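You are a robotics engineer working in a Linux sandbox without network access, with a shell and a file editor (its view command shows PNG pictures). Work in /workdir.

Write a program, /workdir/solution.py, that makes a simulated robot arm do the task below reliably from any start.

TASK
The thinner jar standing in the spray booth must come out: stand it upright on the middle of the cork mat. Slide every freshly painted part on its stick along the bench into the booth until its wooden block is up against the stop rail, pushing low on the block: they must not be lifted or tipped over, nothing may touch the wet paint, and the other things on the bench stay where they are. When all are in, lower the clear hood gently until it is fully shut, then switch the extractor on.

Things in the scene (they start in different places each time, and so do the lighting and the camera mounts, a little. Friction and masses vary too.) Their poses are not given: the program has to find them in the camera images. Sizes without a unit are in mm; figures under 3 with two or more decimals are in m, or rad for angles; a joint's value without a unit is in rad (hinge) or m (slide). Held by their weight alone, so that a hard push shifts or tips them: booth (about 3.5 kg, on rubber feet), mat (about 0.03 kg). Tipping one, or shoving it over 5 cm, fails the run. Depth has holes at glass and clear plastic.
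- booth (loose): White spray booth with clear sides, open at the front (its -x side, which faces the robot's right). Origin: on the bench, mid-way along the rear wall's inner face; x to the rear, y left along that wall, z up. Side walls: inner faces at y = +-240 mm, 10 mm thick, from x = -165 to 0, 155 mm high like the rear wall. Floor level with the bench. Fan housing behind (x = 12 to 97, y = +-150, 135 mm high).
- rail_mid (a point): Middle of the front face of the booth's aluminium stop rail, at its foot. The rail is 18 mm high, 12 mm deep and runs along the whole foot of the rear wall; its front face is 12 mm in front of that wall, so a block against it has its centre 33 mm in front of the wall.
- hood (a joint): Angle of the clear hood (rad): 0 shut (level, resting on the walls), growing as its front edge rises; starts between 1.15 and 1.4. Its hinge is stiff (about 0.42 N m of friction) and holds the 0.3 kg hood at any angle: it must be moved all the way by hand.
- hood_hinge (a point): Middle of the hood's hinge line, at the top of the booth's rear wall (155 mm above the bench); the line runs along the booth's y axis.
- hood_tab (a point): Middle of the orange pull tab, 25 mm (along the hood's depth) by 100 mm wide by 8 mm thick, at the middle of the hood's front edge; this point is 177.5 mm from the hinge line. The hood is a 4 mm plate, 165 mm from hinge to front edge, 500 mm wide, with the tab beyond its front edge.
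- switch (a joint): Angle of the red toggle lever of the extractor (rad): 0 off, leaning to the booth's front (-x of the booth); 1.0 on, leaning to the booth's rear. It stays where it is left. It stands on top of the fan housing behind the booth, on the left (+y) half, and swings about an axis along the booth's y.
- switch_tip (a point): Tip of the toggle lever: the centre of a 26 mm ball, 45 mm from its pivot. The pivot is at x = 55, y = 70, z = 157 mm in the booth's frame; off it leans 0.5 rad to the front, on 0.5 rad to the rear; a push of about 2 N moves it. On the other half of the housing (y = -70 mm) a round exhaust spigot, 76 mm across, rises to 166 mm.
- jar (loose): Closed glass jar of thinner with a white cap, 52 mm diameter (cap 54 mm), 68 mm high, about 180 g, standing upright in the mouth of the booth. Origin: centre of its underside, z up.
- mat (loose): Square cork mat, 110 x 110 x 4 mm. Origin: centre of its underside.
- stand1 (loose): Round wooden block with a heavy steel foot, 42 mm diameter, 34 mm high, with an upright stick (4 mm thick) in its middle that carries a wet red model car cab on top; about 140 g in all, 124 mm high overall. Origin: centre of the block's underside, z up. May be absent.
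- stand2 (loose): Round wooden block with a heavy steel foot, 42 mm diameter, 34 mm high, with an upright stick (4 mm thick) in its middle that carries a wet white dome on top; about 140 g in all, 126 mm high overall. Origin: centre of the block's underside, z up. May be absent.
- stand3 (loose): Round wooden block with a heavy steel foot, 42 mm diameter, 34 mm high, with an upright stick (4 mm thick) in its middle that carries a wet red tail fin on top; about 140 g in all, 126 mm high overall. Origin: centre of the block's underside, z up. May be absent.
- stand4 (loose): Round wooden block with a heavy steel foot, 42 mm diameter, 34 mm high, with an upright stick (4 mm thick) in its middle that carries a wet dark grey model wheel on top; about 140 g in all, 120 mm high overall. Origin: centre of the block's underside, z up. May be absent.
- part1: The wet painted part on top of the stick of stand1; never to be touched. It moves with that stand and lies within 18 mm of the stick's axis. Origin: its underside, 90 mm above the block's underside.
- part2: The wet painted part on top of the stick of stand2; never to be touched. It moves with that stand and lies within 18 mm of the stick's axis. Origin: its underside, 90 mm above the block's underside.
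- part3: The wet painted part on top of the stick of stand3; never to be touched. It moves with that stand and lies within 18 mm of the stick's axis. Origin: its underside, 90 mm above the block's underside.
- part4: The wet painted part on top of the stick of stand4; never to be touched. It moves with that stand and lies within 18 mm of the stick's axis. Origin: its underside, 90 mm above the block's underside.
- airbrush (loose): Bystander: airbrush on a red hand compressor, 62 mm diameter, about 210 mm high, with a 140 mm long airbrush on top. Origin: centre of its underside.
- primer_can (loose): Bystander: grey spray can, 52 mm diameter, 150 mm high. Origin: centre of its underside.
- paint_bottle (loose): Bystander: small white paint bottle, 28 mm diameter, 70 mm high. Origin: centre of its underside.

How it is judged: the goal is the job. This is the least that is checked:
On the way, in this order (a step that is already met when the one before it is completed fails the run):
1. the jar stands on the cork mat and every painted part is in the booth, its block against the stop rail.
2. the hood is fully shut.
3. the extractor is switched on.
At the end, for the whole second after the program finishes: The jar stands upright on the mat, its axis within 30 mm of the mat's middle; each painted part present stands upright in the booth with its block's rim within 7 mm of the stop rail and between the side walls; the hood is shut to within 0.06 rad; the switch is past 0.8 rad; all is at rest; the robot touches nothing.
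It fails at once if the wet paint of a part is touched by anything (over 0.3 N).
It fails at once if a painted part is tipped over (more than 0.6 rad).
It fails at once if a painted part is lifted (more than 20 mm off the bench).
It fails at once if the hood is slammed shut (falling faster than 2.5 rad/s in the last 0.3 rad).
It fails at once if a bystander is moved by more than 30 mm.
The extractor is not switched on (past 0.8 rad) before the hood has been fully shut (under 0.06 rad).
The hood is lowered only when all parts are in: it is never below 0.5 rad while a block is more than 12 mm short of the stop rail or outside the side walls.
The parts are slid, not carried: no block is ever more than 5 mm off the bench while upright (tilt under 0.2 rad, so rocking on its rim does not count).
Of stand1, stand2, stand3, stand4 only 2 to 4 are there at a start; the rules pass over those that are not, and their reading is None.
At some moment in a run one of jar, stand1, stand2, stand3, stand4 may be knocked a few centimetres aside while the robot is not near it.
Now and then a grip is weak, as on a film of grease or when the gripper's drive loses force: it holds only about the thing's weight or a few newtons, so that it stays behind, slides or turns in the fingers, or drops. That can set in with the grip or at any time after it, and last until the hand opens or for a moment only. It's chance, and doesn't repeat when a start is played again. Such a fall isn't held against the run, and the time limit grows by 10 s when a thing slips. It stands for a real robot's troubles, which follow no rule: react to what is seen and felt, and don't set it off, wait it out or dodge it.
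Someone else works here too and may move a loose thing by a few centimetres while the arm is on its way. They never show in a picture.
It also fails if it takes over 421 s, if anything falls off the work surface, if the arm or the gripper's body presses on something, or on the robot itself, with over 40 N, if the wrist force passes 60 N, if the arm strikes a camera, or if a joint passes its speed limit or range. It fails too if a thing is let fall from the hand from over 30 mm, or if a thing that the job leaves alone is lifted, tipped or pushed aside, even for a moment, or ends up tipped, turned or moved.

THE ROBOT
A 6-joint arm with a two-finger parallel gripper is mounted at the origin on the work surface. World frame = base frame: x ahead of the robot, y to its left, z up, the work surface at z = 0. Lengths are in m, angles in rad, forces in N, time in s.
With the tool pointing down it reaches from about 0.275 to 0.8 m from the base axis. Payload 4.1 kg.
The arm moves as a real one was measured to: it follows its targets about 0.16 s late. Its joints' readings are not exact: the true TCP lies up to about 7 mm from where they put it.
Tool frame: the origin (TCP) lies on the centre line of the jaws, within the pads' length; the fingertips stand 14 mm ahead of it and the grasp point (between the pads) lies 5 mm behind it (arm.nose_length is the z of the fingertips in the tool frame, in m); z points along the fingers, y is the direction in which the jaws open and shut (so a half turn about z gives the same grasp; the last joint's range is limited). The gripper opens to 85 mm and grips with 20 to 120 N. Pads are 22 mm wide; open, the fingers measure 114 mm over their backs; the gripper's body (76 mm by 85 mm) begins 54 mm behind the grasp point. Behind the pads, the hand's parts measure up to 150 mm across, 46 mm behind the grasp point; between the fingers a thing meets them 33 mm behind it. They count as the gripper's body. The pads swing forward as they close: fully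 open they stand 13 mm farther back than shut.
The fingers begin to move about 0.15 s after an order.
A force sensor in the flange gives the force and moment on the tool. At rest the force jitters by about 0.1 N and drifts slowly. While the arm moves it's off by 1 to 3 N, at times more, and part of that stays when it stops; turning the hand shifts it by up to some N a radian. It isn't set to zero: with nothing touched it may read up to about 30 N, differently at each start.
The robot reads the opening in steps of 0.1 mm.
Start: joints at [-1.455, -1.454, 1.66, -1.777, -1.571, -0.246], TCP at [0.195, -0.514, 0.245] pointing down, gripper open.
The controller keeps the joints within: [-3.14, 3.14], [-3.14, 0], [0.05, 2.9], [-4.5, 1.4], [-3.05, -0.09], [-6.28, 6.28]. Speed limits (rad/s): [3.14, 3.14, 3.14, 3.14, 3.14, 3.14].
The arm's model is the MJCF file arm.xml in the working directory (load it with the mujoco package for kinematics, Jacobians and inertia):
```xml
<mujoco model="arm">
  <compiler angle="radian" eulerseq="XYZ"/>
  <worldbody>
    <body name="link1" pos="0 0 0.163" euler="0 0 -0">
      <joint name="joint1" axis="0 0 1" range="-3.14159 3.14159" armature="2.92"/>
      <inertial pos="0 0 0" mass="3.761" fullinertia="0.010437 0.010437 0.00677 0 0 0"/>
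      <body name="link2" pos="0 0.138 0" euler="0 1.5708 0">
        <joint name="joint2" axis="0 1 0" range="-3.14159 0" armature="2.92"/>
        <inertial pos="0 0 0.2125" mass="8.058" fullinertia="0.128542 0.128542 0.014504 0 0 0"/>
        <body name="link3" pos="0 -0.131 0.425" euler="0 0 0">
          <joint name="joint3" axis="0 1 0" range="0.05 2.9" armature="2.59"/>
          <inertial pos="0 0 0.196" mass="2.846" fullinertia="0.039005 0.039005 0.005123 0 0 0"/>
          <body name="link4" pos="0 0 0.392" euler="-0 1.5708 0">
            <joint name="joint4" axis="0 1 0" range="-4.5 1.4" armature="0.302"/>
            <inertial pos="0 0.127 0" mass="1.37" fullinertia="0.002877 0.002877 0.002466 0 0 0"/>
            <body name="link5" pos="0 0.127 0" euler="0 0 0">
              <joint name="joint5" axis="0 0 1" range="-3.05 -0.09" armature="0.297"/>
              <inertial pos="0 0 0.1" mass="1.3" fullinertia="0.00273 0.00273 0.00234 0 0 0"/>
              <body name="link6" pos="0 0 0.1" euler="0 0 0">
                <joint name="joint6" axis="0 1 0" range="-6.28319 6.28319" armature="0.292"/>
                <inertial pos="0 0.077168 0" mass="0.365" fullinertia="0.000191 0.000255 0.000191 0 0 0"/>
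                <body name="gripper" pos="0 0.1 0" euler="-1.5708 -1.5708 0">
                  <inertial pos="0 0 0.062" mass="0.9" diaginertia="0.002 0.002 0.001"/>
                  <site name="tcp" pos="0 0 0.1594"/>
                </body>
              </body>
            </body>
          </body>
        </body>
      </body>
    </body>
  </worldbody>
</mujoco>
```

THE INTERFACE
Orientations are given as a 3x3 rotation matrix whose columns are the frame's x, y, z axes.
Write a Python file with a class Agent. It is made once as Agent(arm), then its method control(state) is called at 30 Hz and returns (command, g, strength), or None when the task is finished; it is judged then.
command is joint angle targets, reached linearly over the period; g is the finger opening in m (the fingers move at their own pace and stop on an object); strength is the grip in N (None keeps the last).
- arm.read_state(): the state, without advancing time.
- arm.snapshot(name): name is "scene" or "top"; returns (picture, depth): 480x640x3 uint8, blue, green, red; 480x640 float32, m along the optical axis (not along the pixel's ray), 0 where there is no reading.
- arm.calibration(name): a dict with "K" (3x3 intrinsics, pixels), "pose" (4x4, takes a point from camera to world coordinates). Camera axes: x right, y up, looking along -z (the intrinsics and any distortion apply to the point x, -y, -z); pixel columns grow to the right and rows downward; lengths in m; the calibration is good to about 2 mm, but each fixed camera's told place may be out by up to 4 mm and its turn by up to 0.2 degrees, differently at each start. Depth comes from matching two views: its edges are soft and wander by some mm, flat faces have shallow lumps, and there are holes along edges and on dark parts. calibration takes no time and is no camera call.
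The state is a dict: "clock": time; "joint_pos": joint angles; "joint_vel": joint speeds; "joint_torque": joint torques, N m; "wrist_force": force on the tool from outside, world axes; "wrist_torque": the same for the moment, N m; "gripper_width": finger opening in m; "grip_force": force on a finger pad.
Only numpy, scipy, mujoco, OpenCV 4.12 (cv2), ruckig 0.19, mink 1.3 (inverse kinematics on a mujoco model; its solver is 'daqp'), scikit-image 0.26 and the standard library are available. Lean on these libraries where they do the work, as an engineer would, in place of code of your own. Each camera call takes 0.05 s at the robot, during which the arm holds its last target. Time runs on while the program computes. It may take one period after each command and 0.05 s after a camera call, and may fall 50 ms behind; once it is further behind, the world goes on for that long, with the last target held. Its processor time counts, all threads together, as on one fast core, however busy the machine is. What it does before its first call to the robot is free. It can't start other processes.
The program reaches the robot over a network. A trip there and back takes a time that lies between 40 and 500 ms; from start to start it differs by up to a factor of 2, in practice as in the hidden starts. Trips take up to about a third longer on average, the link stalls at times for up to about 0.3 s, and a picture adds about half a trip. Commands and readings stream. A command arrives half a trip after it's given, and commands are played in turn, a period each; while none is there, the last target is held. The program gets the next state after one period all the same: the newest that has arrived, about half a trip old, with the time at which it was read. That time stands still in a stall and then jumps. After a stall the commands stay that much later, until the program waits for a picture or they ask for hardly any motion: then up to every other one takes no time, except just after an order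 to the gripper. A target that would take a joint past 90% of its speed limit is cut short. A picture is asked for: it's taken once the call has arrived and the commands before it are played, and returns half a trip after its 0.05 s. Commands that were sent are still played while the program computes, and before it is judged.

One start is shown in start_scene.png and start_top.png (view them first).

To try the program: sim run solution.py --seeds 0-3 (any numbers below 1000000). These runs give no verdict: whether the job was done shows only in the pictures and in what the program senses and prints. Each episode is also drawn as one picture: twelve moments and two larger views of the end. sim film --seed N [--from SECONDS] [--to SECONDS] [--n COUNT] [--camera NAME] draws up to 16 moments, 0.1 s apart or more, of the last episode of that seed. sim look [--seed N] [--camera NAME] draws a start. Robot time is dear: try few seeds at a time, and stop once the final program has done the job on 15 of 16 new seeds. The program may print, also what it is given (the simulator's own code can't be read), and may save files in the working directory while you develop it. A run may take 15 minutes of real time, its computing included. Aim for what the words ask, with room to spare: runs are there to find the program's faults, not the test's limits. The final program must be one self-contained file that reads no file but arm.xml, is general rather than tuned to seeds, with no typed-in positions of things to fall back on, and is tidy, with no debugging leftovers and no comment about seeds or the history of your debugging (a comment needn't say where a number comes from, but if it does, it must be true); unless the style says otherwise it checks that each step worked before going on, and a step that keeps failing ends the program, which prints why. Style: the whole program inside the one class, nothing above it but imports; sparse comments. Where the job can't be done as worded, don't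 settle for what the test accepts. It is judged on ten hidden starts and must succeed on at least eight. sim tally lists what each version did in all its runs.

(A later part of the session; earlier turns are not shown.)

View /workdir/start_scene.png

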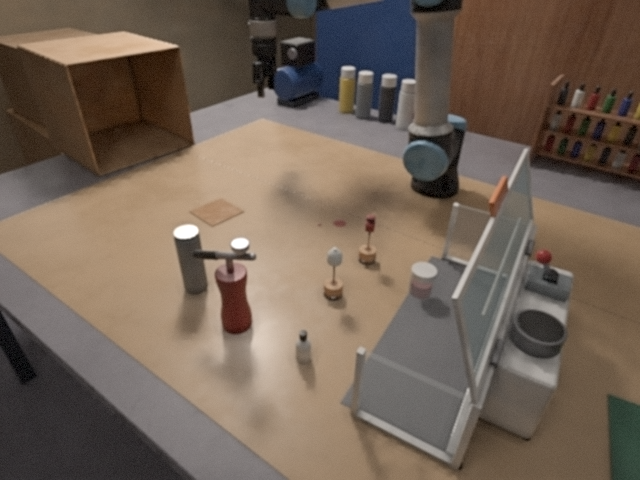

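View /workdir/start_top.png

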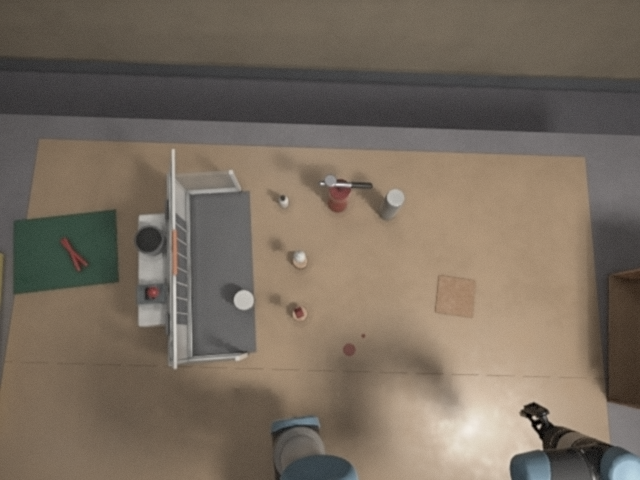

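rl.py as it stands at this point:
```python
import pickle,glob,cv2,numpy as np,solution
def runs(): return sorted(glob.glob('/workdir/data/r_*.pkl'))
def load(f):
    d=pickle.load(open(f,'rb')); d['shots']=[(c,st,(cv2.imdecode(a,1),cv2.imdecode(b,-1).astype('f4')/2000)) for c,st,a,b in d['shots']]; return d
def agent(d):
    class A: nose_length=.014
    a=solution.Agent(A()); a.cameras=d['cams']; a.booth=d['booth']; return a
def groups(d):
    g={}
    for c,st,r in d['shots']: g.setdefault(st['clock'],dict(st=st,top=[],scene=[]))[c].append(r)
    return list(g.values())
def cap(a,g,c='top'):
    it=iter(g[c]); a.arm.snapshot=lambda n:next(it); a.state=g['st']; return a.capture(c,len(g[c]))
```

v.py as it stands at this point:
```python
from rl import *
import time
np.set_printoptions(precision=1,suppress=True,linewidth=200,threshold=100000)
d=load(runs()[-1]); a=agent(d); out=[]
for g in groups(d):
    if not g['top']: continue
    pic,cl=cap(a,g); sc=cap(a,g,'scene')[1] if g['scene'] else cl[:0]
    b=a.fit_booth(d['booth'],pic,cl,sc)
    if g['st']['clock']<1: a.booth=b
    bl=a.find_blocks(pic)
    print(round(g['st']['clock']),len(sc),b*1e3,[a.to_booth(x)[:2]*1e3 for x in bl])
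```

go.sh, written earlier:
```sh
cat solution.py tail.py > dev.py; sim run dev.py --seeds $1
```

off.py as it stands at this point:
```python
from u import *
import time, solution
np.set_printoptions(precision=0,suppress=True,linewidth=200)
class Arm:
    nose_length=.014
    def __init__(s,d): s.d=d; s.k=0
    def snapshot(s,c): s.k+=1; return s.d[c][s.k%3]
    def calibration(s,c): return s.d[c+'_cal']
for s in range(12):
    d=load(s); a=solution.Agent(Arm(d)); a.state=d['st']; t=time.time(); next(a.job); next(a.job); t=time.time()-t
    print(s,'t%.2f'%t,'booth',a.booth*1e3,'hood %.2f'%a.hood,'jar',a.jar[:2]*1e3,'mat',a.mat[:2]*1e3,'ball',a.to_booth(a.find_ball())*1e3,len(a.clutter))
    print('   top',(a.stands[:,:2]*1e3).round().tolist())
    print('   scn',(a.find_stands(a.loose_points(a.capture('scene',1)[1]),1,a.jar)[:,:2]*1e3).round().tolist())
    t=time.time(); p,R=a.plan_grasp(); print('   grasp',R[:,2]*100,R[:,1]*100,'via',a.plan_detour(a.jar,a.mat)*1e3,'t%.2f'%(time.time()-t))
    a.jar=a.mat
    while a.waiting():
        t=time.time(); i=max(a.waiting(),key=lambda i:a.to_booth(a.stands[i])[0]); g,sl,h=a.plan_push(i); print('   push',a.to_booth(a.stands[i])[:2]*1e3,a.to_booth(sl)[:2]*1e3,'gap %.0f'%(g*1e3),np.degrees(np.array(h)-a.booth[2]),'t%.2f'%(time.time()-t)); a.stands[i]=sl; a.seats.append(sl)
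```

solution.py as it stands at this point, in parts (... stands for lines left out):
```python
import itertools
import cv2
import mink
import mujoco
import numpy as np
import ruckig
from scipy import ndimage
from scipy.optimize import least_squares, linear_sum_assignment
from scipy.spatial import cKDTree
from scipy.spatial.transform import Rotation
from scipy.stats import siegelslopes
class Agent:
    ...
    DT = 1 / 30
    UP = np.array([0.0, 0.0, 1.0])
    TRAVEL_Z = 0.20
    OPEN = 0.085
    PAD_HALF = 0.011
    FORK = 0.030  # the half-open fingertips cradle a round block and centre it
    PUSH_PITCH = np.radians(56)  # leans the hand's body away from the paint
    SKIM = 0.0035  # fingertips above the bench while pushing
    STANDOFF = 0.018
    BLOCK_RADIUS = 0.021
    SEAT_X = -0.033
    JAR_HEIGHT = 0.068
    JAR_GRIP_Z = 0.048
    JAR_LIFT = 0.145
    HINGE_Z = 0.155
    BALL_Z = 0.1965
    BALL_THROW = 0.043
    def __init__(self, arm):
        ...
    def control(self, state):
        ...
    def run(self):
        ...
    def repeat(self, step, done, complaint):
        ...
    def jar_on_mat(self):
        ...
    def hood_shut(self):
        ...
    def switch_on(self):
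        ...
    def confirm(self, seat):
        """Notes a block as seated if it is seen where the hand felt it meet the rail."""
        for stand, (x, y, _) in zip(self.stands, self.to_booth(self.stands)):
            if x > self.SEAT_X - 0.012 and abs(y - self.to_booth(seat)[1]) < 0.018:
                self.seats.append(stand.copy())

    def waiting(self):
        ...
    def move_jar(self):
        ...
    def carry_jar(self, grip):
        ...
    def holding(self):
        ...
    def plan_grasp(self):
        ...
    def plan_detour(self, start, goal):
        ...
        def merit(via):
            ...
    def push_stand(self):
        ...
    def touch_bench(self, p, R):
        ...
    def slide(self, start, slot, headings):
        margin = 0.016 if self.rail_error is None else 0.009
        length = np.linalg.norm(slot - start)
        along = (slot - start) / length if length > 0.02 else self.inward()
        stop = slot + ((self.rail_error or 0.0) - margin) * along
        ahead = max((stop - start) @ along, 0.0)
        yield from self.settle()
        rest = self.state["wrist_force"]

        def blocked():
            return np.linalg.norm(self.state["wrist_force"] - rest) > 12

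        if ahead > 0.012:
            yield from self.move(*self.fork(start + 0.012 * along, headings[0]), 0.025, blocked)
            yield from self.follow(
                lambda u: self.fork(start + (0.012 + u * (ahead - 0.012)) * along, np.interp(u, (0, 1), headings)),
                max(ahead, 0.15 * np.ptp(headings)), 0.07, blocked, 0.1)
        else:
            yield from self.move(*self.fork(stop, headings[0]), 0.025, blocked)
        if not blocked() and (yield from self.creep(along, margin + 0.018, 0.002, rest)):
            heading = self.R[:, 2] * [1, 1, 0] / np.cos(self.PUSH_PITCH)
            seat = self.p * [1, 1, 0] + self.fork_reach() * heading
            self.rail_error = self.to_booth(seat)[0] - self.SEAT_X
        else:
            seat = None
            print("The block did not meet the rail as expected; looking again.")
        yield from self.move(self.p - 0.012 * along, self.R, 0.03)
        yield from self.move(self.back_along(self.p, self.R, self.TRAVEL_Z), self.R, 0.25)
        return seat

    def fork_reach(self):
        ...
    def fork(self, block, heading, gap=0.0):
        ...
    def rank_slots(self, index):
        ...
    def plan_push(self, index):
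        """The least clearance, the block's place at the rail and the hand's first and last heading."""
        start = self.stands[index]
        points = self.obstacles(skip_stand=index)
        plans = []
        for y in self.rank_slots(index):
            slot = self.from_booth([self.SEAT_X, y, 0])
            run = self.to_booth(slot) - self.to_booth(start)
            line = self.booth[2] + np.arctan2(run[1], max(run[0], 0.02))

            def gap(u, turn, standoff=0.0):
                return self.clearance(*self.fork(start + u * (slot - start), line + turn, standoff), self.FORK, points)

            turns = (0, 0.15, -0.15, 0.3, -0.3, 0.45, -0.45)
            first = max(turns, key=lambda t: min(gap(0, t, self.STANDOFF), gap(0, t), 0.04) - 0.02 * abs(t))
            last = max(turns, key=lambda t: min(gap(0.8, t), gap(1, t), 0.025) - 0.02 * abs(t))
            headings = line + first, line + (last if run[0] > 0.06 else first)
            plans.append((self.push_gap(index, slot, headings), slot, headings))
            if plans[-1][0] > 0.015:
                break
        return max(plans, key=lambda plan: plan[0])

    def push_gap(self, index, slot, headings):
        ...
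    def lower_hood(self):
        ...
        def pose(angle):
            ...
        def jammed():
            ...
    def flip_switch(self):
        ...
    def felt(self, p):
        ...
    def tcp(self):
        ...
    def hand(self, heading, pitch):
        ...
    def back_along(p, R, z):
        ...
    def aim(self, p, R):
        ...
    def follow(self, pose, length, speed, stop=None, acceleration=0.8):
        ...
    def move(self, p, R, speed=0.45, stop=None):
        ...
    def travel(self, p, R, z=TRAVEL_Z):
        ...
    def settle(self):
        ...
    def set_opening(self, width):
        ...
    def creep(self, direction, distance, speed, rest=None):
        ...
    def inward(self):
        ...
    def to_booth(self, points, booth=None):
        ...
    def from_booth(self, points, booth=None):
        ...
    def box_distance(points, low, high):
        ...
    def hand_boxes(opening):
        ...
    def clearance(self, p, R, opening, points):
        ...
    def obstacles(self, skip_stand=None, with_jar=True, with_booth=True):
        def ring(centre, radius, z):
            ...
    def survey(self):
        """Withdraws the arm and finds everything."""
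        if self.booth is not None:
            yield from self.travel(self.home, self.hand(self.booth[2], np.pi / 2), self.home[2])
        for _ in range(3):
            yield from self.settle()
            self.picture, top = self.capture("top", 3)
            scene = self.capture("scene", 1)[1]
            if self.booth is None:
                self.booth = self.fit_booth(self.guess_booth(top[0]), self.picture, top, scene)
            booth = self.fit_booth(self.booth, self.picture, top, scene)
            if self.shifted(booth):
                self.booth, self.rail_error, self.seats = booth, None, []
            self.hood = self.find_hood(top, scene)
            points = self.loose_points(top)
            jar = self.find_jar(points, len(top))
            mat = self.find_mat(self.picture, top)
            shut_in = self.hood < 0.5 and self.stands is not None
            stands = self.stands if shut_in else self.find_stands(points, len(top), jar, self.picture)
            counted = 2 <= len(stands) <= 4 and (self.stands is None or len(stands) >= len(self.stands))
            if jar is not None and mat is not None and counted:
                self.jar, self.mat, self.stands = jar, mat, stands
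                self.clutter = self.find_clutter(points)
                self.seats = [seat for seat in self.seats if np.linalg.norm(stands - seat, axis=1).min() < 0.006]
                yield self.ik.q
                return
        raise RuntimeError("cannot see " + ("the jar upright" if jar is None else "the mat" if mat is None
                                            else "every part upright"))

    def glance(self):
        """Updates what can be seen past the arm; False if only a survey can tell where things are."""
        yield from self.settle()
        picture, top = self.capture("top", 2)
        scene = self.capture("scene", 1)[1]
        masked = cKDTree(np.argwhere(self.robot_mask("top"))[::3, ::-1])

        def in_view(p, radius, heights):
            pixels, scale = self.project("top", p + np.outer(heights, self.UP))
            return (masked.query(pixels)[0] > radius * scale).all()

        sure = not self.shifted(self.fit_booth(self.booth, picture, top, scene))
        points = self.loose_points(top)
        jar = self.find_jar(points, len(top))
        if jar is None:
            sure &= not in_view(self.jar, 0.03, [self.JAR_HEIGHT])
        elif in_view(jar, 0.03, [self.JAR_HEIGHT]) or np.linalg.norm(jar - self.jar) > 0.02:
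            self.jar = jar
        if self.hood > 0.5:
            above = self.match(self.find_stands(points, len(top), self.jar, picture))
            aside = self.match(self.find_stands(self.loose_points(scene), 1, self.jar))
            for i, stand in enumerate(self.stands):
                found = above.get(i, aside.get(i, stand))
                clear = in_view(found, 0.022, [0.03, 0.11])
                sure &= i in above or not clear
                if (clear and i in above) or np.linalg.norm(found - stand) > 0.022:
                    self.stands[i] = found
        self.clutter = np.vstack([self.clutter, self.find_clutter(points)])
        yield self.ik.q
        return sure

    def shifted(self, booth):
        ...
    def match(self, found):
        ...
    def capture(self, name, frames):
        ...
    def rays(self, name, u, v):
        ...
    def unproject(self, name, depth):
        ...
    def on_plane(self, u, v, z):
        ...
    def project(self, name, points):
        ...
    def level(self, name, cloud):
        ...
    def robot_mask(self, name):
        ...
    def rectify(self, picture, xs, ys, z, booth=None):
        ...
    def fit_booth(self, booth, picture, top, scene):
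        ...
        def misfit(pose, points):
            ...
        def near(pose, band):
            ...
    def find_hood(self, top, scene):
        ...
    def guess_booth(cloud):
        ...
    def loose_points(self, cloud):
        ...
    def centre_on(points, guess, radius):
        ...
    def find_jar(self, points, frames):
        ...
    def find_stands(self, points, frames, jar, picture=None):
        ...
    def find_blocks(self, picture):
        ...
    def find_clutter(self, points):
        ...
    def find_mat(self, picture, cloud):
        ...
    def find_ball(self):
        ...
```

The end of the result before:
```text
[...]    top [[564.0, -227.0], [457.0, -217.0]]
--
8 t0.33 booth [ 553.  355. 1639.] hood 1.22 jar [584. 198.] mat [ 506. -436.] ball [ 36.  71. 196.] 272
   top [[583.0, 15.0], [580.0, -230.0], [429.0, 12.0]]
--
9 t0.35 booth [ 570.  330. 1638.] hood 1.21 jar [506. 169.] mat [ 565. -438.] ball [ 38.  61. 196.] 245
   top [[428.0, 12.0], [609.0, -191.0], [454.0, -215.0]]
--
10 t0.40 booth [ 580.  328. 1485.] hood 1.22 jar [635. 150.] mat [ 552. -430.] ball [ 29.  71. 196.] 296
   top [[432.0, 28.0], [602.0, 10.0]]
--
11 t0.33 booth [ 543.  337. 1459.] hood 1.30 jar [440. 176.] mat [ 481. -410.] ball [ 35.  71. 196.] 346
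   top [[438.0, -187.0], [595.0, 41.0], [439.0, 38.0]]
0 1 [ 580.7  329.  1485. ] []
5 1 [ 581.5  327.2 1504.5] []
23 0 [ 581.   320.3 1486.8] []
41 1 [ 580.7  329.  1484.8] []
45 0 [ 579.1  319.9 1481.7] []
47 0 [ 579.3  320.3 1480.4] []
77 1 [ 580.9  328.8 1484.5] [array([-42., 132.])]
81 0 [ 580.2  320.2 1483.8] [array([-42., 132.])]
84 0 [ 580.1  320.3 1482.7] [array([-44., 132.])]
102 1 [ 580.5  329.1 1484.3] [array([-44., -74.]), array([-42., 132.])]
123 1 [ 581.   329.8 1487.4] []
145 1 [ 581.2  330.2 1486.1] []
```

```bash
cd /workdir; python - <<'E'
exec(open('ed.py').read())
rep('''        for stand, (x, y, _) in zip(self.stands, self.to_booth(self.stands)):
            if x > self.SEAT_X - 0.012 and abs(y - self.to_booth(seat)[1]) < 0.018:
''','''        booth = self.fit_booth(self.booth, self.picture, self.top, self.top[:0])  # same camera as the blocks
        for stand in self.stands:
            if self.to_booth(stand, booth)[0] > self.SEAT_X - 0.009 and np.linalg.norm(stand - seat) < 0.022:
''')
rep('''            self.picture, top = self.capture("top", 3)
''','''            picture, top = self.picture, self.top = self.capture("top", 3)
''')
rep("top[0]), self.picture, top","top[0]), picture, top")
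rep("self.booth, self.picture, top, scene","self.booth, picture, top, scene")
rep("find_mat(self.picture, top)","find_mat(picture, top)")
rep("jar, self.picture)","jar, picture)")
open('solution.py','w').write(s)
s=open('tail.py').read()
s+='''    def confirm(s,seat):
        b=s.fit_booth(s.booth,s.picture,s.top,s.top[:0]); i=np.linalg.norm(s.stands-seat,axis=1).argmin()
        super().confirm(seat); print('  confirm x %.1f'%(s.to_booth(s.stands[i],b)[0]*1e3),(s.stands[i]-seat)[:2]*1e3,len(s.seats))
'''
open('tail.py','w').write(s)
E
time bash go.sh 0-2
```

```text
seed 0: ran (218.49 s, 2.14 s of it while the program computed)
  peaks (forces smoothed over 0.04 s; joint_speed as a share of its limit): {'wrist_N': 29.24, 'joint_speed': 0.42}; upsets: ['stand1 knocked at 61.6 s']
  printed:
    2.1 survey hood 1.26 jar-mat [-78. 601.] st [[-283, -48], [-296, 107], [-523, -96], [-564, 60]]
    6.3  glance True hood 1.26 jar-mat [-78. 599.] st [[-283, -48], [-296, 107], [-523, -99], [-564, 60]]
      creep [ 0.  0. -1.] False 20.0 of 20 mm, 6.0 s w 85.0
      creep [-0. -0. -1.] True 36.7 of 46 mm, 10.0 s w 53.1
    43.6 survey hood 1.26 jar-mat [ 7. 11.] st [[-283, -48], [-297, 108], [-565, 59], [-521, -96]]
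    47.7  glance True hood 1.26 jar-mat [ 7. 11.] st [[-282, -48], [-297, 108], [-565, 61], [-521, -96]]
    51.0  glance True hood 1.26 jar-mat [ 7. 12.] st [[-282, -48], [-297, 105], [-565, 61], [-521, -96]]
      creep [-0. -0. -1.] True 10.9 of 20 mm, 4.8 s w 30.0
      slide to [-33. -45.] [9.2 0.6] herr -0.9 gap 39
      creep [0.1 1.  0. ] True 18.1 of 34 mm, 10.4 s w 30.0
      rail_err 2.1
    80.3 survey hood 1.26 jar-mat [ 7. 11.] st [[-36, -40], [-297, 151], [-523, -97], [-564, 59]]
      confirm x -35.7 [-5.5 -4.5] 1
    84.1  glance True hood 1.26 jar-mat [ 7. 12.] st [[-36, -40], [-297, 152], [-523, -96], [-564, 59]]
    87.4  glance True hood 1.26 jar-mat [ 6. 11.] st [[-36, -40], [-297, 152], [-521, -95], [-567, 61]]
      creep [-0. -0. -1.] True 5.9 of 15 mm, 3.1 s w 30.0
      slide to [-33. 135.] [-3.4 -3.4] herr -1.8 gap 21
      creep [0.2 1.  0. ] True 10.3 of 27 mm, 6.3 s w 30.1
      rail_err 3.4
    111.2 survey hood 1.26 jar-mat [ 7. 11.] st [[-36, -40], [-34, 136], [-522, -96], [-564, 60]]
      confirm x -33.8 [-1.7 -4.2] 2
    114.9  glance True hood 1.26 jar-mat [ 7. 11.] st [[-36, -40], [-34, 134], [-522, -97], [-564, 61]]
    118.3  glance True hood 1.26 jar-mat [ 7. 11.] st [[-36, -40], [-34, 136], [-522, -96], [-565, 60]]
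      creep [-0. -0. -1.] True 3.8 of 15 mm, 2.4 s w 30.0
      slide to [ -33. -135.] [-4.6  4. ] herr -0.6 gap 25
      creep [0.2 1.  0. ] True 7.1 of 27 mm, 4.7 s w 30.1
      rail_err 1.5
    143.2 survey hood 1.27 jar-mat [ 7. 12.] st [[-36, -130], [-36, -40], [-34, 136], [-567, 60]]
      confirm x -37.0 [-5.6 -3.9] 3
    146.6  glance True hood 1.27 jar-mat [ 7. 11.] st [[-34, -130], [-36, -40], [-34, 134], [-565, 60]]
    149.8  glance True hood 1.27 jar-mat [ 6. 12.] st [[-36, -130], [-36, -40], [-34, 134], [-565, 60]]
      creep [-0. -0. -1.] True 5.4 of 15 mm, 2.9 s w 30.0
      slide to [-33.  45.] [-1.6 -1.6] herr -1.0 gap 20
      creep [0.1 1.  0. ] True 10.1 of 27 mm, 6.2 s w 30.0
      rail_err 2.6
    177.1 survey hood 1.26 jar-mat [ 6. 11.] st [[-36, -130], [-34, 48], [-36, -40], [-34, 136]]
      confirm x -33.4 [-3.5 -3.3] 4
      creep [-0. -0. -1.] True 12.2 of 30 mm, 5.4 s w 20.0
    199.0 survey hood 0.02 jar-mat [ 5. 11.] st [[-36, -130], [-34, 48], [-36, -40], [-34, 136]]
      creep [0.1 1.  0. ] True 6.6 of 28 mm, 4.7 s w 8.0
    216.6 survey hood 0.02 jar-mat [ 6. 12.] st [[-36, -130], [-34, 48], [-36, -40], [-34, 136]]
      ball [ 37.6  65.  196.5] [ 80.6  64.1 196.5]
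    Done at 217 s with 4 parts in the booth.
seed 1: ran (173.88 s, 1.94 s of it while the program computed)
  peaks (forces smoothed over 0.04 s; joint_speed as a share of its limit): {'wrist_N': 15.84, 'joint_speed': 0.43}; upsets: ['stand2 knocked at 44.1 s']
  printed:
    1.7 survey hood 1.22 jar-mat [ 83. 617.] st [[-537, 193], [-320, 161], [-552, 17]]
    5.7  glance True hood 1.22 jar-mat [ 82. 619.] st [[-537, 193], [-319, 163], [-552, 17]]
      creep [-0.  0. -1.] False 20.0 of 20 mm, 5.8 s w 85.0
      creep [-0. -0. -1.] True 36.9 of 46 mm, 9.7 s w 53.1
    41.5 survey hood 1.22 jar-mat [ 8. -3.] st [[-538, 193], [-319, 161], [-551, 17]]
    45.0  glance True hood 1.22 jar-mat [ 8. -3.] st [[-538, 193], [-322, 162], [-551, 17]]
    47.8  glance True hood 1.22 jar-mat [ 7. -2.] st [[-538, 193], [-321, 162], [-551, 17]]
      creep [-0. -0. -1.] True 11.2 of 20 mm, 4.7 s w 30.0
      slide to [-33. 135.] [20.6  3.4] herr -1.2 gap 28
      creep [-0.  1.  0.] True 12.9 of 34 mm, 7.5 s w 30.0
      rail_err -3.1
    73.6 survey hood 1.22 jar-mat [ 7. -3.] st [[-36, 140], [-494, 214], [-552, 17]]
      confirm x -37.6 [-4.7 -0.4] 1
    76.6  glance True hood 1.22 jar-mat [ 6. -3.] st [[-36, 140], [-492, 216], [-551, 17]]
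    79.3  glance True hood 1.22 jar-mat [ 6. -2.] st [[-36, 140], [-495, 214], [-550, 17]]
      creep [-0. -0. -1.] True 5.2 of 15 mm, 2.7 s w 30.0
      slide to [-33.  45.] [-20.1   5.7] herr -1.4 gap 27
      creep [0.2 1.  0. ] True 8.1 of 27 mm, 5.0 s w 30.1
      rail_err -3.8
    103.9 survey hood 1.22 jar-mat [ 7. -3.] st [[-36, 140], [-36, 52], [-552, 17]]
      confirm x -37.0 [-5.7  0.2] 2
    107.3  glance True hood 1.22 jar-mat [ 7. -3.] st [[-36, 140], [-36, 52], [-550, 18]]
    110.1  glance True hood 1.22 jar-mat [ 7. -3.] st [[-36, 140], [-36, 52], [-551, 16]]
      creep [-0. -0. -1.] True 4.2 of 15 mm, 2.4 s w 30.0
      slide to [-33. -45.] [-6.8  1.8] herr -0.5 gap 25
      creep [0. 1. 0.] True 7.9 of 27 mm, 5.0 s w 30.1
      rail_err -4.9
    134.8 survey hood 1.22 jar-mat [ 8. -3.] st [[-36, -38], [-36, 140], [-36, 52]]
      confirm x -37.8 [-6.6  1.2] 3
      creep [-0. -0. -1.] True 12.5 of 30 mm, 5.1 s w 20.0
    155.8 survey hood 0.02 jar-mat [ 7. -2.] st [[-36, -38], [-36, 140], [-36, 52]]
      creep [-0.1  1.   0. ] True 5.5 of 28 mm, 4.0 s w 8.0
    172.1 survey hood 0.02 jar-mat [ 8. -4.] st [[-36, -38], [-36, 140], [-36, 52]]
      ball [ 39.1  74.  196.5] [ 80.7  72.1 196.5]
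    Done at 172 s with 3 parts in the booth.
seed 2: ran (205.62 s, 1.98 s of it while the program computed)
  peaks (forces smoothed over 0.04 s; joint_speed as a share of its limit): {'wrist_N': 19.38, 'joint_speed': 0.43}; upsets: ['mat was moved 19 mm at 21.5 s', 'stand4 knocked at 58.7 s']
  printed:
    1.7 survey hood 1.31 jar-mat [ 15. 602.] st [[-274, -72], [-537, -103], [-314, 90], [-550, 66]]
    5.5  glance True hood 1.31 jar-mat [ 15. 601.] st [[-274, -72], [-540, -106], [-314, 90], [-550, 66]]
      creep [ 0.  0. -1.] False 20.0 of 20 mm, 5.8 s w 85.0
      creep [-0. -0. -1.] True 37.1 of 46 mm, 9.8 s w 53.2
    41.4 survey hood 1.31 jar-mat [7. 9.] st [[-275, -71], [-538, -104], [-313, 91], [-550, 67]]
    45.1  glance True hood 1.31 jar-mat [7. 9.] st [[-273, -70], [-538, -104], [-314, 89], [-548, 66]]
    47.9  glance True hood 1.31 jar-mat [7. 8.] st [[-274, -69], [-538, -104], [-316, 90], [-548, 66]]
      creep [-0. -0. -1.] True 10.9 of 20 mm, 4.6 s w 30.0
      slide to [-33. -45.] [6.2 6.2] herr -0.9 gap 54
      creep [-0.  1.  0.] True 14.7 of 34 mm, 8.3 s w 30.0
      rail_err -1.3
    74.1 survey hood 1.31 jar-mat [7. 8.] st [[-36, -42], [-290, 117], [-538, -104], [-551, 66]]
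      confirm x -36.2 [-3.3 -1.4] 1
    77.5  glance True hood 1.31 jar-mat [7. 8.] st [[-38, -42], [-290, 117], [-538, -103], [-551, 66]]
    80.3  glance True hood 1.31 jar-mat [8. 7.] st [[-36, -42], [-288, 117], [-537, -103], [-551, 66]]
      creep [-0. -0. -1.] True 5.7 of 15 mm, 2.9 s w 30.0
      slide to [-33. 135.] [3.9 3.9] herr -1.6 gap 33
      creep [0. 1. 0.] True 10.6 of 27 mm, 6.3 s w 30.0
      rail_err 0.3
    102.9 survey hood 1.31 jar-mat [7. 7.] st [[-38, 136], [-36, -42], [-538, -104], [-549, 67]]
      confirm x -38.3 [-1.5 -5.2] 2
    106.2  glance True hood 1.31 jar-mat [7. 7.] st [[-38, 136], [-36, -42], [-538, -105], [-549, 66]]
    109.0  glance True hood 1.31 jar-mat [7. 7.] st [[-38, 136], [-36, -42], [-538, -104], [-551, 67]]
      creep [-0. -0. -1.] True 3.9 of 15 mm, 2.3 s w 30.0
      slide to [ -33. -135.] [-3.5  5.1] herr -0.6 gap 23
      creep [0.2 1.  0. ] True 6.6 of 27 mm, 4.3 s w 30.1
      rail_err -2.1
    133.0 survey hood 1.31 jar-mat [7. 8.] st [[-38, 136], [-38, -130], [-36, -42], [-552, 67]]
      confirm x -37.7 [-5.1 -2.5] 3
    135.9  glance True hood 1.31 jar-mat [7. 8.] st [[-38, 136], [-38, -130], [-36, -42], [-550, 67]]
    138.7  glance True hood 1.31 jar-mat [7. 8.] st [[-38, 136], [-38, -130], [-38, -42], [-550, 66]]
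      creep [-0. -0. -1.] True 5.6 of 15 mm, 2.8 s w 30.0
      slide to [-33.  45.] [-2.5 -2.5] herr -1.1 gap 18
      creep [0.1 1.  0. ] True 10.6 of 27 mm, 6.3 s w 30.0
      rail_err -0.4
    165.0 survey hood 1.30 jar-mat [8. 9.] st [[-38, 136], [-38, -130], [-38, 48], [-36, -42]]
      confirm x -37.4 [-3.4 -4.3] 4
      creep [-0. -0. -1.] True 12.2 of 30 mm, 5.0 s w 20.0
    186.1 survey hood 0.01 jar-mat [8. 9.] st [[-38, 136], [-38, -130], [-38, 48], [-36, -42]]
      creep [0.1 1.  0. ] True 8.6 of 28 mm, 5.4 s w 8.0
    203.8 survey hood 0.01 jar-mat [7. 8.] st [[-38, 136], [-38, -130], [-38, 48], [-36, -42]]
      ball [ 35.6  67.2 196.5] [ 78.2  66.8 196.5]
    Done at 204 s with 4 parts in the booth.
seed 0 drawn, picture: /workdir/pics/film_19_0.png
seed 1 drawn, picture: /workdir/pics/film_19_1.png
seed 2 drawn, picture: /workdir/pics/film_19_2.png
3 run

real	3m49.849s
user	0m0.028s
sys	0m0.010s
```

View /workdir/pics/film_19_0.png

```bash
cd /workdir; cat > v.py <<'E'
from rl import *
out=[]
for f in runs()[-3:]:
    d=load(f); a=agent(d); G=groups(d)
    g=[g for g in G if len(g['top'])==3][-3]; pic,cl=cap(a,g)
    grid,col=a.rectify(pic,np.arange(-.1,.03,.0005),np.arange(-.2,.2,.0005),0.018); o=np.clip(np.exp(col)*1.5,0,255).astype('uint8')
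    out.append(o)
    # jar cap by colour
    v,u=np.nonzero((pic.min(-1)>0)&(pic[...,2]<1.1*pic[...,0])); P=a.on_plane(u,v,.072); mat=a.find_mat(pic,cl); j=a.find_jar(a.loose_points(cl),3)
    k=(np.hypot(*(P-j).T[:2])<.04)&(pic[v,u,1]>0.8*np.percentile(pic[v,u,1][np.hypot(*(P-j).T[:2])<.02],50)); print('cap-depth',(P[k].mean(0)-j)[:2]*1e3,'cap-mat',(P[k].mean(0)-mat)[:2]*1e3)
cv2.imwrite('pics/top.png',np.hstack(out))
E
python v.py; sim film --seed 0 --from 58 --to 76 --n 8
```

View /workdir/pics/top.png

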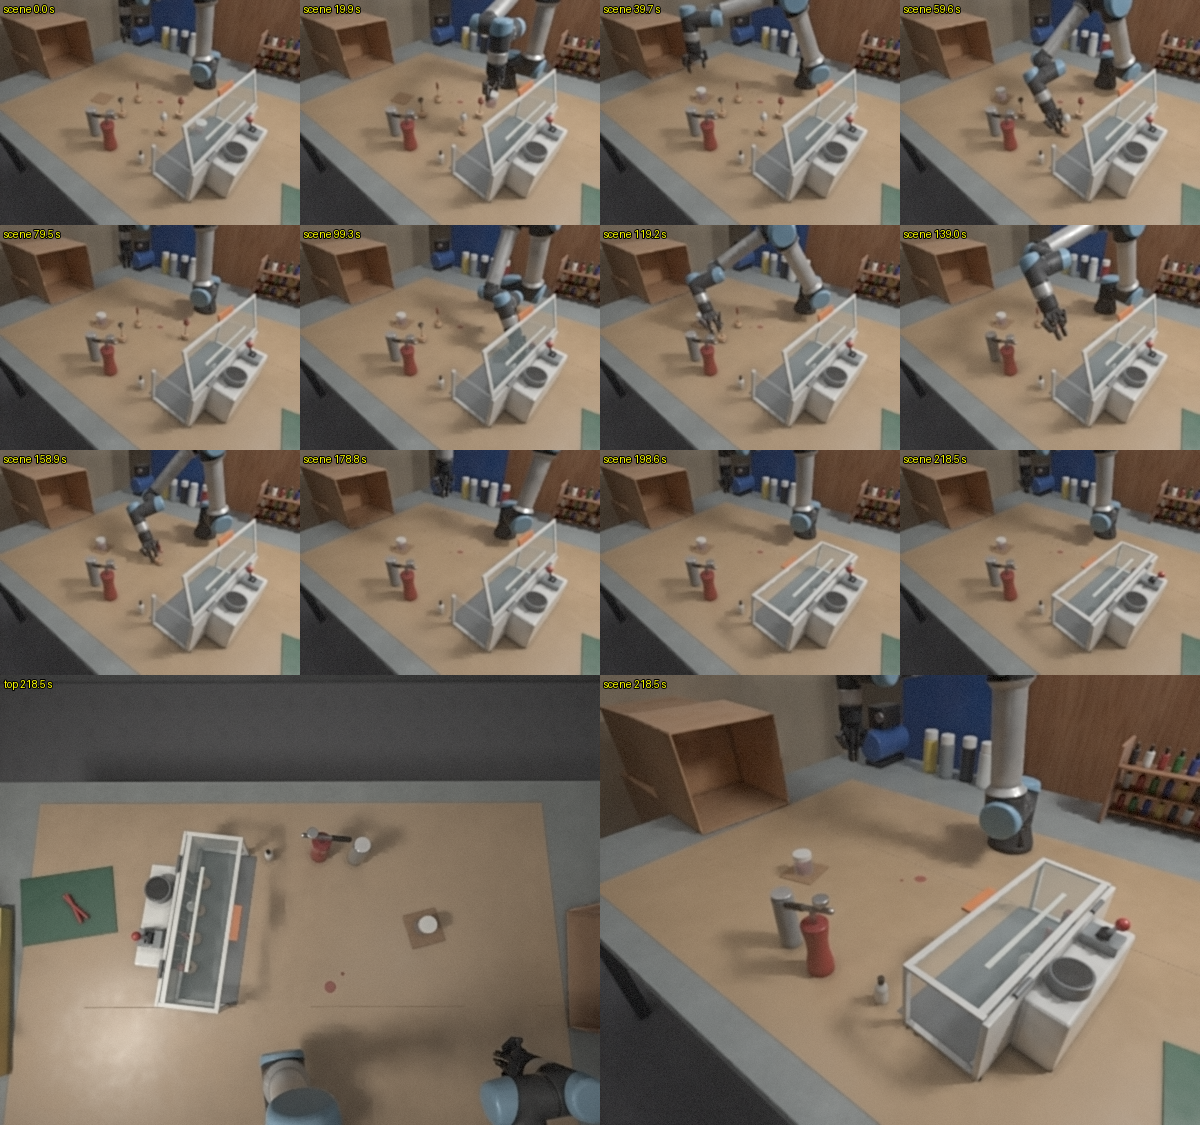

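```text
cap-depth [-4.43923284  0.24019817] cap-mat [3.57787787 9.12407789]
cap-depth [-1.45022341 -0.95436039] cap-mat [ 6.37179981 -4.41030982]
cap-depth [-2.57942893 -1.04879233] cap-mat [ 3.09555908 11.32642329]
picture: /workdir/pics/part_1_0.png
```

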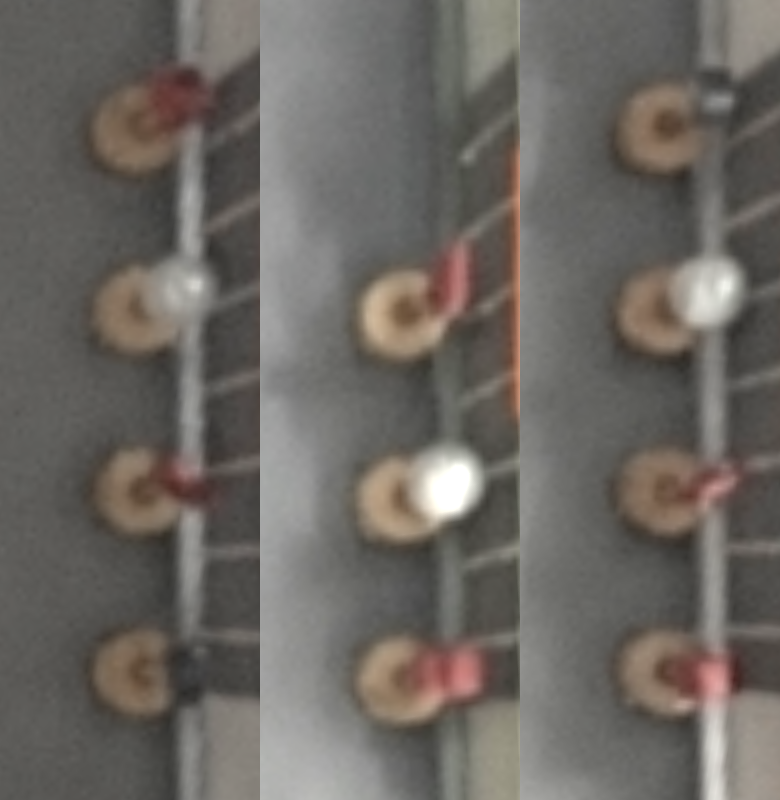

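```bash
cd /workdir; cat > inj.py <<'E'
    ng=0; nm=0; ns=0
    def plan_grasp(s):
        p,R=super().plan_grasp(); s.ng+=1
        return (p+.028*R[:,1],R) if s.ng==1 else (p,R)
    def carry_jar(s,grip):
        s.nm+=1
        if s.nm==1:
            orig=s.find_mat; s.find_mat=lambda *a:orig(*a)+[.0,.024,0]
        yield from super().carry_jar(grip)
        if s.nm==1: del s.find_mat
    _slide=slide
    def slide(s,a,b,h):
        s.ns+=1
        if s.ns in (1,3): b=b-(.05 if s.ns==1 else .022)*s.inward()
        return (yield from s._slide(a,b,h))
E
cat solution.py tail.py inj.py > dev.py; sim run dev.py --seeds 7-7
```

```text
seed 7: ran (284.91 s, 1.96 s of it while the program computed)
  peaks (forces smoothed over 0.04 s; joint_speed as a share of its limit): {'wrist_N': 18.46, 'joint_speed': 0.44}; upsets: ['stand2 knocked at 33.3 s']
  printed:
    2.1 survey hood 1.39 jar-mat [-75. 605.] st [[-580, -38], [-577, 69]]
    6.3  glance True hood 1.39 jar-mat [-73. 605.] st [[-579, -38], [-577, 69]]
      creep [ 0.  0. -1.] True 11.9 of 20 mm, 4.4 s w 85.0
    A finger met the jar's cap; looking again.
    18.7 survey hood 1.39 jar-mat [-74. 604.] st [[-580, -36], [-576, 71]]
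    22.9  glance True hood 1.39 jar-mat [-74. 604.] st [[-580, -37], [-576, 70]]
      creep [ 0.  0. -1.] False 20.0 of 20 mm, 5.9 s w 85.0
      creep [-0. -0. -1.] True 36.5 of 46 mm, 9.9 s w 53.1
    60.2 survey hood 1.39 jar-mat [ 1. 31.] st [[-597, -4], [-576, 71]]
    63.7  glance True hood 1.39 jar-mat [ 1. 31.] st [[-597, -3], [-576, 70]]
      creep [ 0.  0. -1.] False 20.0 of 20 mm, 5.9 s w 85.0
      creep [-0. -0. -1.] True 41.4 of 46 mm, 10.9 s w 53.2
    98.3 survey hood 1.39 jar-mat [-1.  2.] st [[-597, -3], [-575, 70]]
    101.7  glance True hood 1.39 jar-mat [-1.  3.] st [[-597, -4], [-578, 71]]
    104.9  glance True hood 1.39 jar-mat [-0.  2.] st [[-595, -3], [-579, 69]]
      creep [-0. -0. -1.] True 11.3 of 20 mm, 4.9 s w 30.0
      slide to [-83.  30.] [-30.   -4.2] herr -1.3 gap 7
      creep [0.1 1.  0. ] False 34.0 of 34 mm, 17.8 s w 30.0
    The block did not meet the rail as expected; looking again.
      rail_err None
    144.8 survey hood 1.39 jar-mat [-1.  2.] st [[-72, 40], [-596, -3]]
    149.0  glance True hood 1.39 jar-mat [-1.  3.] st [[-72, 40], [-597, -5]]
    152.2  glance True hood 1.39 jar-mat [-1.  1.] st [[-72, 40], [-596, -2]]
      creep [-0. -0. -1.] True 4.9 of 15 mm, 2.8 s w 30.0
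      slide to [-33.  40.] [-0. -0.] herr -1.2 gap 58
      creep [0.1 1.  0. ] True 13.8 of 34 mm, 8.0 s w 30.0
      rail_err -2.2
    173.9 survey hood 1.39 jar-mat [-1.  2.] st [[-38, 46], [-596, -4]]
      confirm x -38.1 [-6.2 -2.5] 1
    177.3  glance True hood 1.39 jar-mat [-1.  2.] st [[-38, 46], [-596, -4]]
    180.5  glance True hood 1.39 jar-mat [-1.  2.] st [[-38, 48], [-596, -3]]
      creep [-0. -0. -1.] True 4.7 of 15 mm, 2.7 s w 30.0
      slide to [-55. -45.] [-21.3   4.5] herr -1.0 gap 21
      creep [0.1 1.  0. ] False 27.0 of 27 mm, 14.3 s w 30.0
    The block did not meet the rail as expected; looking again.
      rail_err -2.2
    215.7 survey hood 1.39 jar-mat [-0.  2.] st [[-38, 46], [-46, -34]]
    220.1  glance True hood 1.39 jar-mat [-1.  2.] st [[-38, 46], [-46, -34]]
    223.3  glance True hood 1.39 jar-mat [-0.  1.] st [[-38, 48], [-46, -34]]
      creep [-0. -0. -1.] True 4.8 of 15 mm, 2.7 s w 30.1
      slide to [-33. -34.] [17.2 17.2] herr -0.8 gap 34
      creep [0.1 1.  0. ] True 1.9 of 27 mm, 2.2 s w 30.0
      rail_err -9.3
    237.7 survey hood 1.39 jar-mat [-1.  1.] st [[-38, 46], [-38, -32]]
      confirm x -37.8 [-1.7  4.4] 2
      creep [-0. -0. -1.] True 12.3 of 30 mm, 5.2 s w 20.0
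    260.0 survey hood 0.01 jar-mat [-1.  2.] st [[-38, 46], [-38, -32]]
      creep [0.1 1.  0. ] True 17.2 of 28 mm, 10.2 s w 8.0
    282.9 survey hood 0.02 jar-mat [-1.  2.] st [[-38, 46], [-38, -32]]
      ball [ 37.4  72.1 196.5] [ 78.2  72.9 196.5]
    Done at 283 s with 2 parts in the booth.
seed 7 drawn, picture: /workdir/pics/film_20_7.png
1 run
```

```bash
cd /workdir; python - <<'E'
exec(open('ed.py').read())
rep('''        margin = 0.016 if self.rail_error is None else 0.009
        length = np.linalg.norm(slot - start)
''','''        length = np.linalg.norm(slot - start)
        cradled = length > 0.1  # a shorter push may end with the block still on one fingertip
        margin = 0.010 if cradled and self.rail_error is not None else 0.017
''')
rep('''            self.rail_error = self.to_booth(seat)[0] - self.SEAT_X
''','''            if cradled:
                self.rail_error = self.to_booth(seat)[0] - self.SEAT_X
''')
rep('''            first = max(turns, key=lambda t: min(gap(0, t, self.STANDOFF), gap(0, t), 0.04) - 0.02 * abs(t))
''','''            ample = 0.04 if run[0] > 0.06 else 0.015
            first = max(turns, key=lambda t: min(gap(0, t, self.STANDOFF), gap(0, t), ample) - 0.02 * abs(t))
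''')
open('solution.py','w').write(s)
E
cat > mc.py <<'E'
exec(open('off.py').read().split('for s in range')[0])
rng=np.random.default_rng(0); res=[]; bad=0
A=[]
for s in range(12):
    d=load(s); a=solution.Agent(Arm(d)); a.state=d['st']; next(a.job); next(a.job); A.append((a,a.stands.copy(),a.jar.copy()))
for k in range(400):
    a,S,J=A[k%12]
    G=np.array([[.435,.03,0],[.59,.03,0],[.435,-.21,0],[.59,-.21,0]]); G[:,:2]+=rng.uniform(-.024,.024,(4,2))
    a.stands=G[rng.permutation(4)[:rng.integers(2,5)]]; a.seats=[]; a.jar=J.copy()
    th=rng.uniform(0,7); v=rng.uniform(.03,.05)*np.array([np.cos(th),np.sin(th),0]); w=rng.integers(len(a.stands)+1)
    if w==len(a.stands): a.jar+=v
    else: a.stands[w]+=v
    try:
        p,R=a.plan_grasp(); pts=a.obstacles(with_jar=False); gg=min(a.clearance(a.back_along(p,R,z),R,.085,pts) for z in (p[2],.09,.12,.2))
    except RuntimeError: gg=-1
    a.jar=a.mat+np.append(rng.uniform(-.02,.02,2),0); least=1; q=[]
    while a.waiting():
        plans={i:a.plan_push(i) for i in a.waiting()}
        i=max(plans,key=lambda i:(min(plans[i][0],.008),a.to_booth(a.stands[i])[0])); g,sl,h=plans[i]
        if g<.005: print(k,'gap %.0f'%(g*1e3),i,(a.to_booth(a.stands)[:,:2]*1e3).round().tolist(),'jar',a.to_booth(a.jar)[:2]*1e3,a.to_booth(sl)[1].round(3),np.degrees(np.array(h)-a.booth[2]))
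        least=min(least,g); a.stands[i]=sl; a.seats.append(sl)
    res.append((gg,least))
res=np.array(res)*1e3; print(np.percentile(res,[0,1,2,5,10,25,50],axis=0).T,(res<2).sum(0))
E
OMP_NUM_THREADS=1 python mc.py
cat > v.py <<'E'
from rl import *
d=load(runs()[-1]); a=agent(d); G=groups(d); g=[g for g in G if len(g['top'])==2 and 103<g['st']['clock']<106][0]
out=[]
for c in ('top','scene'):
    pic,cl=cap(a,g,c); p,R=a.tcp(); k=6; o=cv2.resize(np.clip(pic*1.8,0,255).astype('uint8'),None,fx=k,fy=k,interpolation=2)
    import itertools
    for lo,hi in a.hand_boxes(.03):
        C=np.array(list(itertools.product(*zip(lo,hi)))); uv=(a.project(c,p+C@R.T)[0]+.5)*k
        cv2.polylines(o,[cv2.convexHull(uv.astype('int32'))],True,(0,255,0),1)
    u,v=(a.project(c,(p-.08*R[:,2])[None])[0][0]*k).astype(int); out.append(o[v-400:v+400,u-400:u+400])
cv2.imwrite('pics/top.png',np.hstack(out))
E
python v.py
```

View /workdir/pics/top.png

```text
35 gap -1 1 [[-33.0, -135.0], [-603.0, 16.0], [-33.0, -45.0]] jar [-742.  -14.] 0.09 [-18.   7.]
216 gap 2 1 [[-33.0, 45.0], [-590.0, -92.0], [-33.0, 135.0], [-33.0, -45.0]] jar [-748.  -75.] -0.135 [-4.  4.]
328 gap 3 0 [[-625.0, 48.0], [-33.0, 105.0]] jar [-748.   13.] -0.09 [-39. -13.]
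[[18. 33. 35. 39. 41. 51. 62.]
 [-1.  8. 15. 17. 18. 20. 22.]] [0 2]
```

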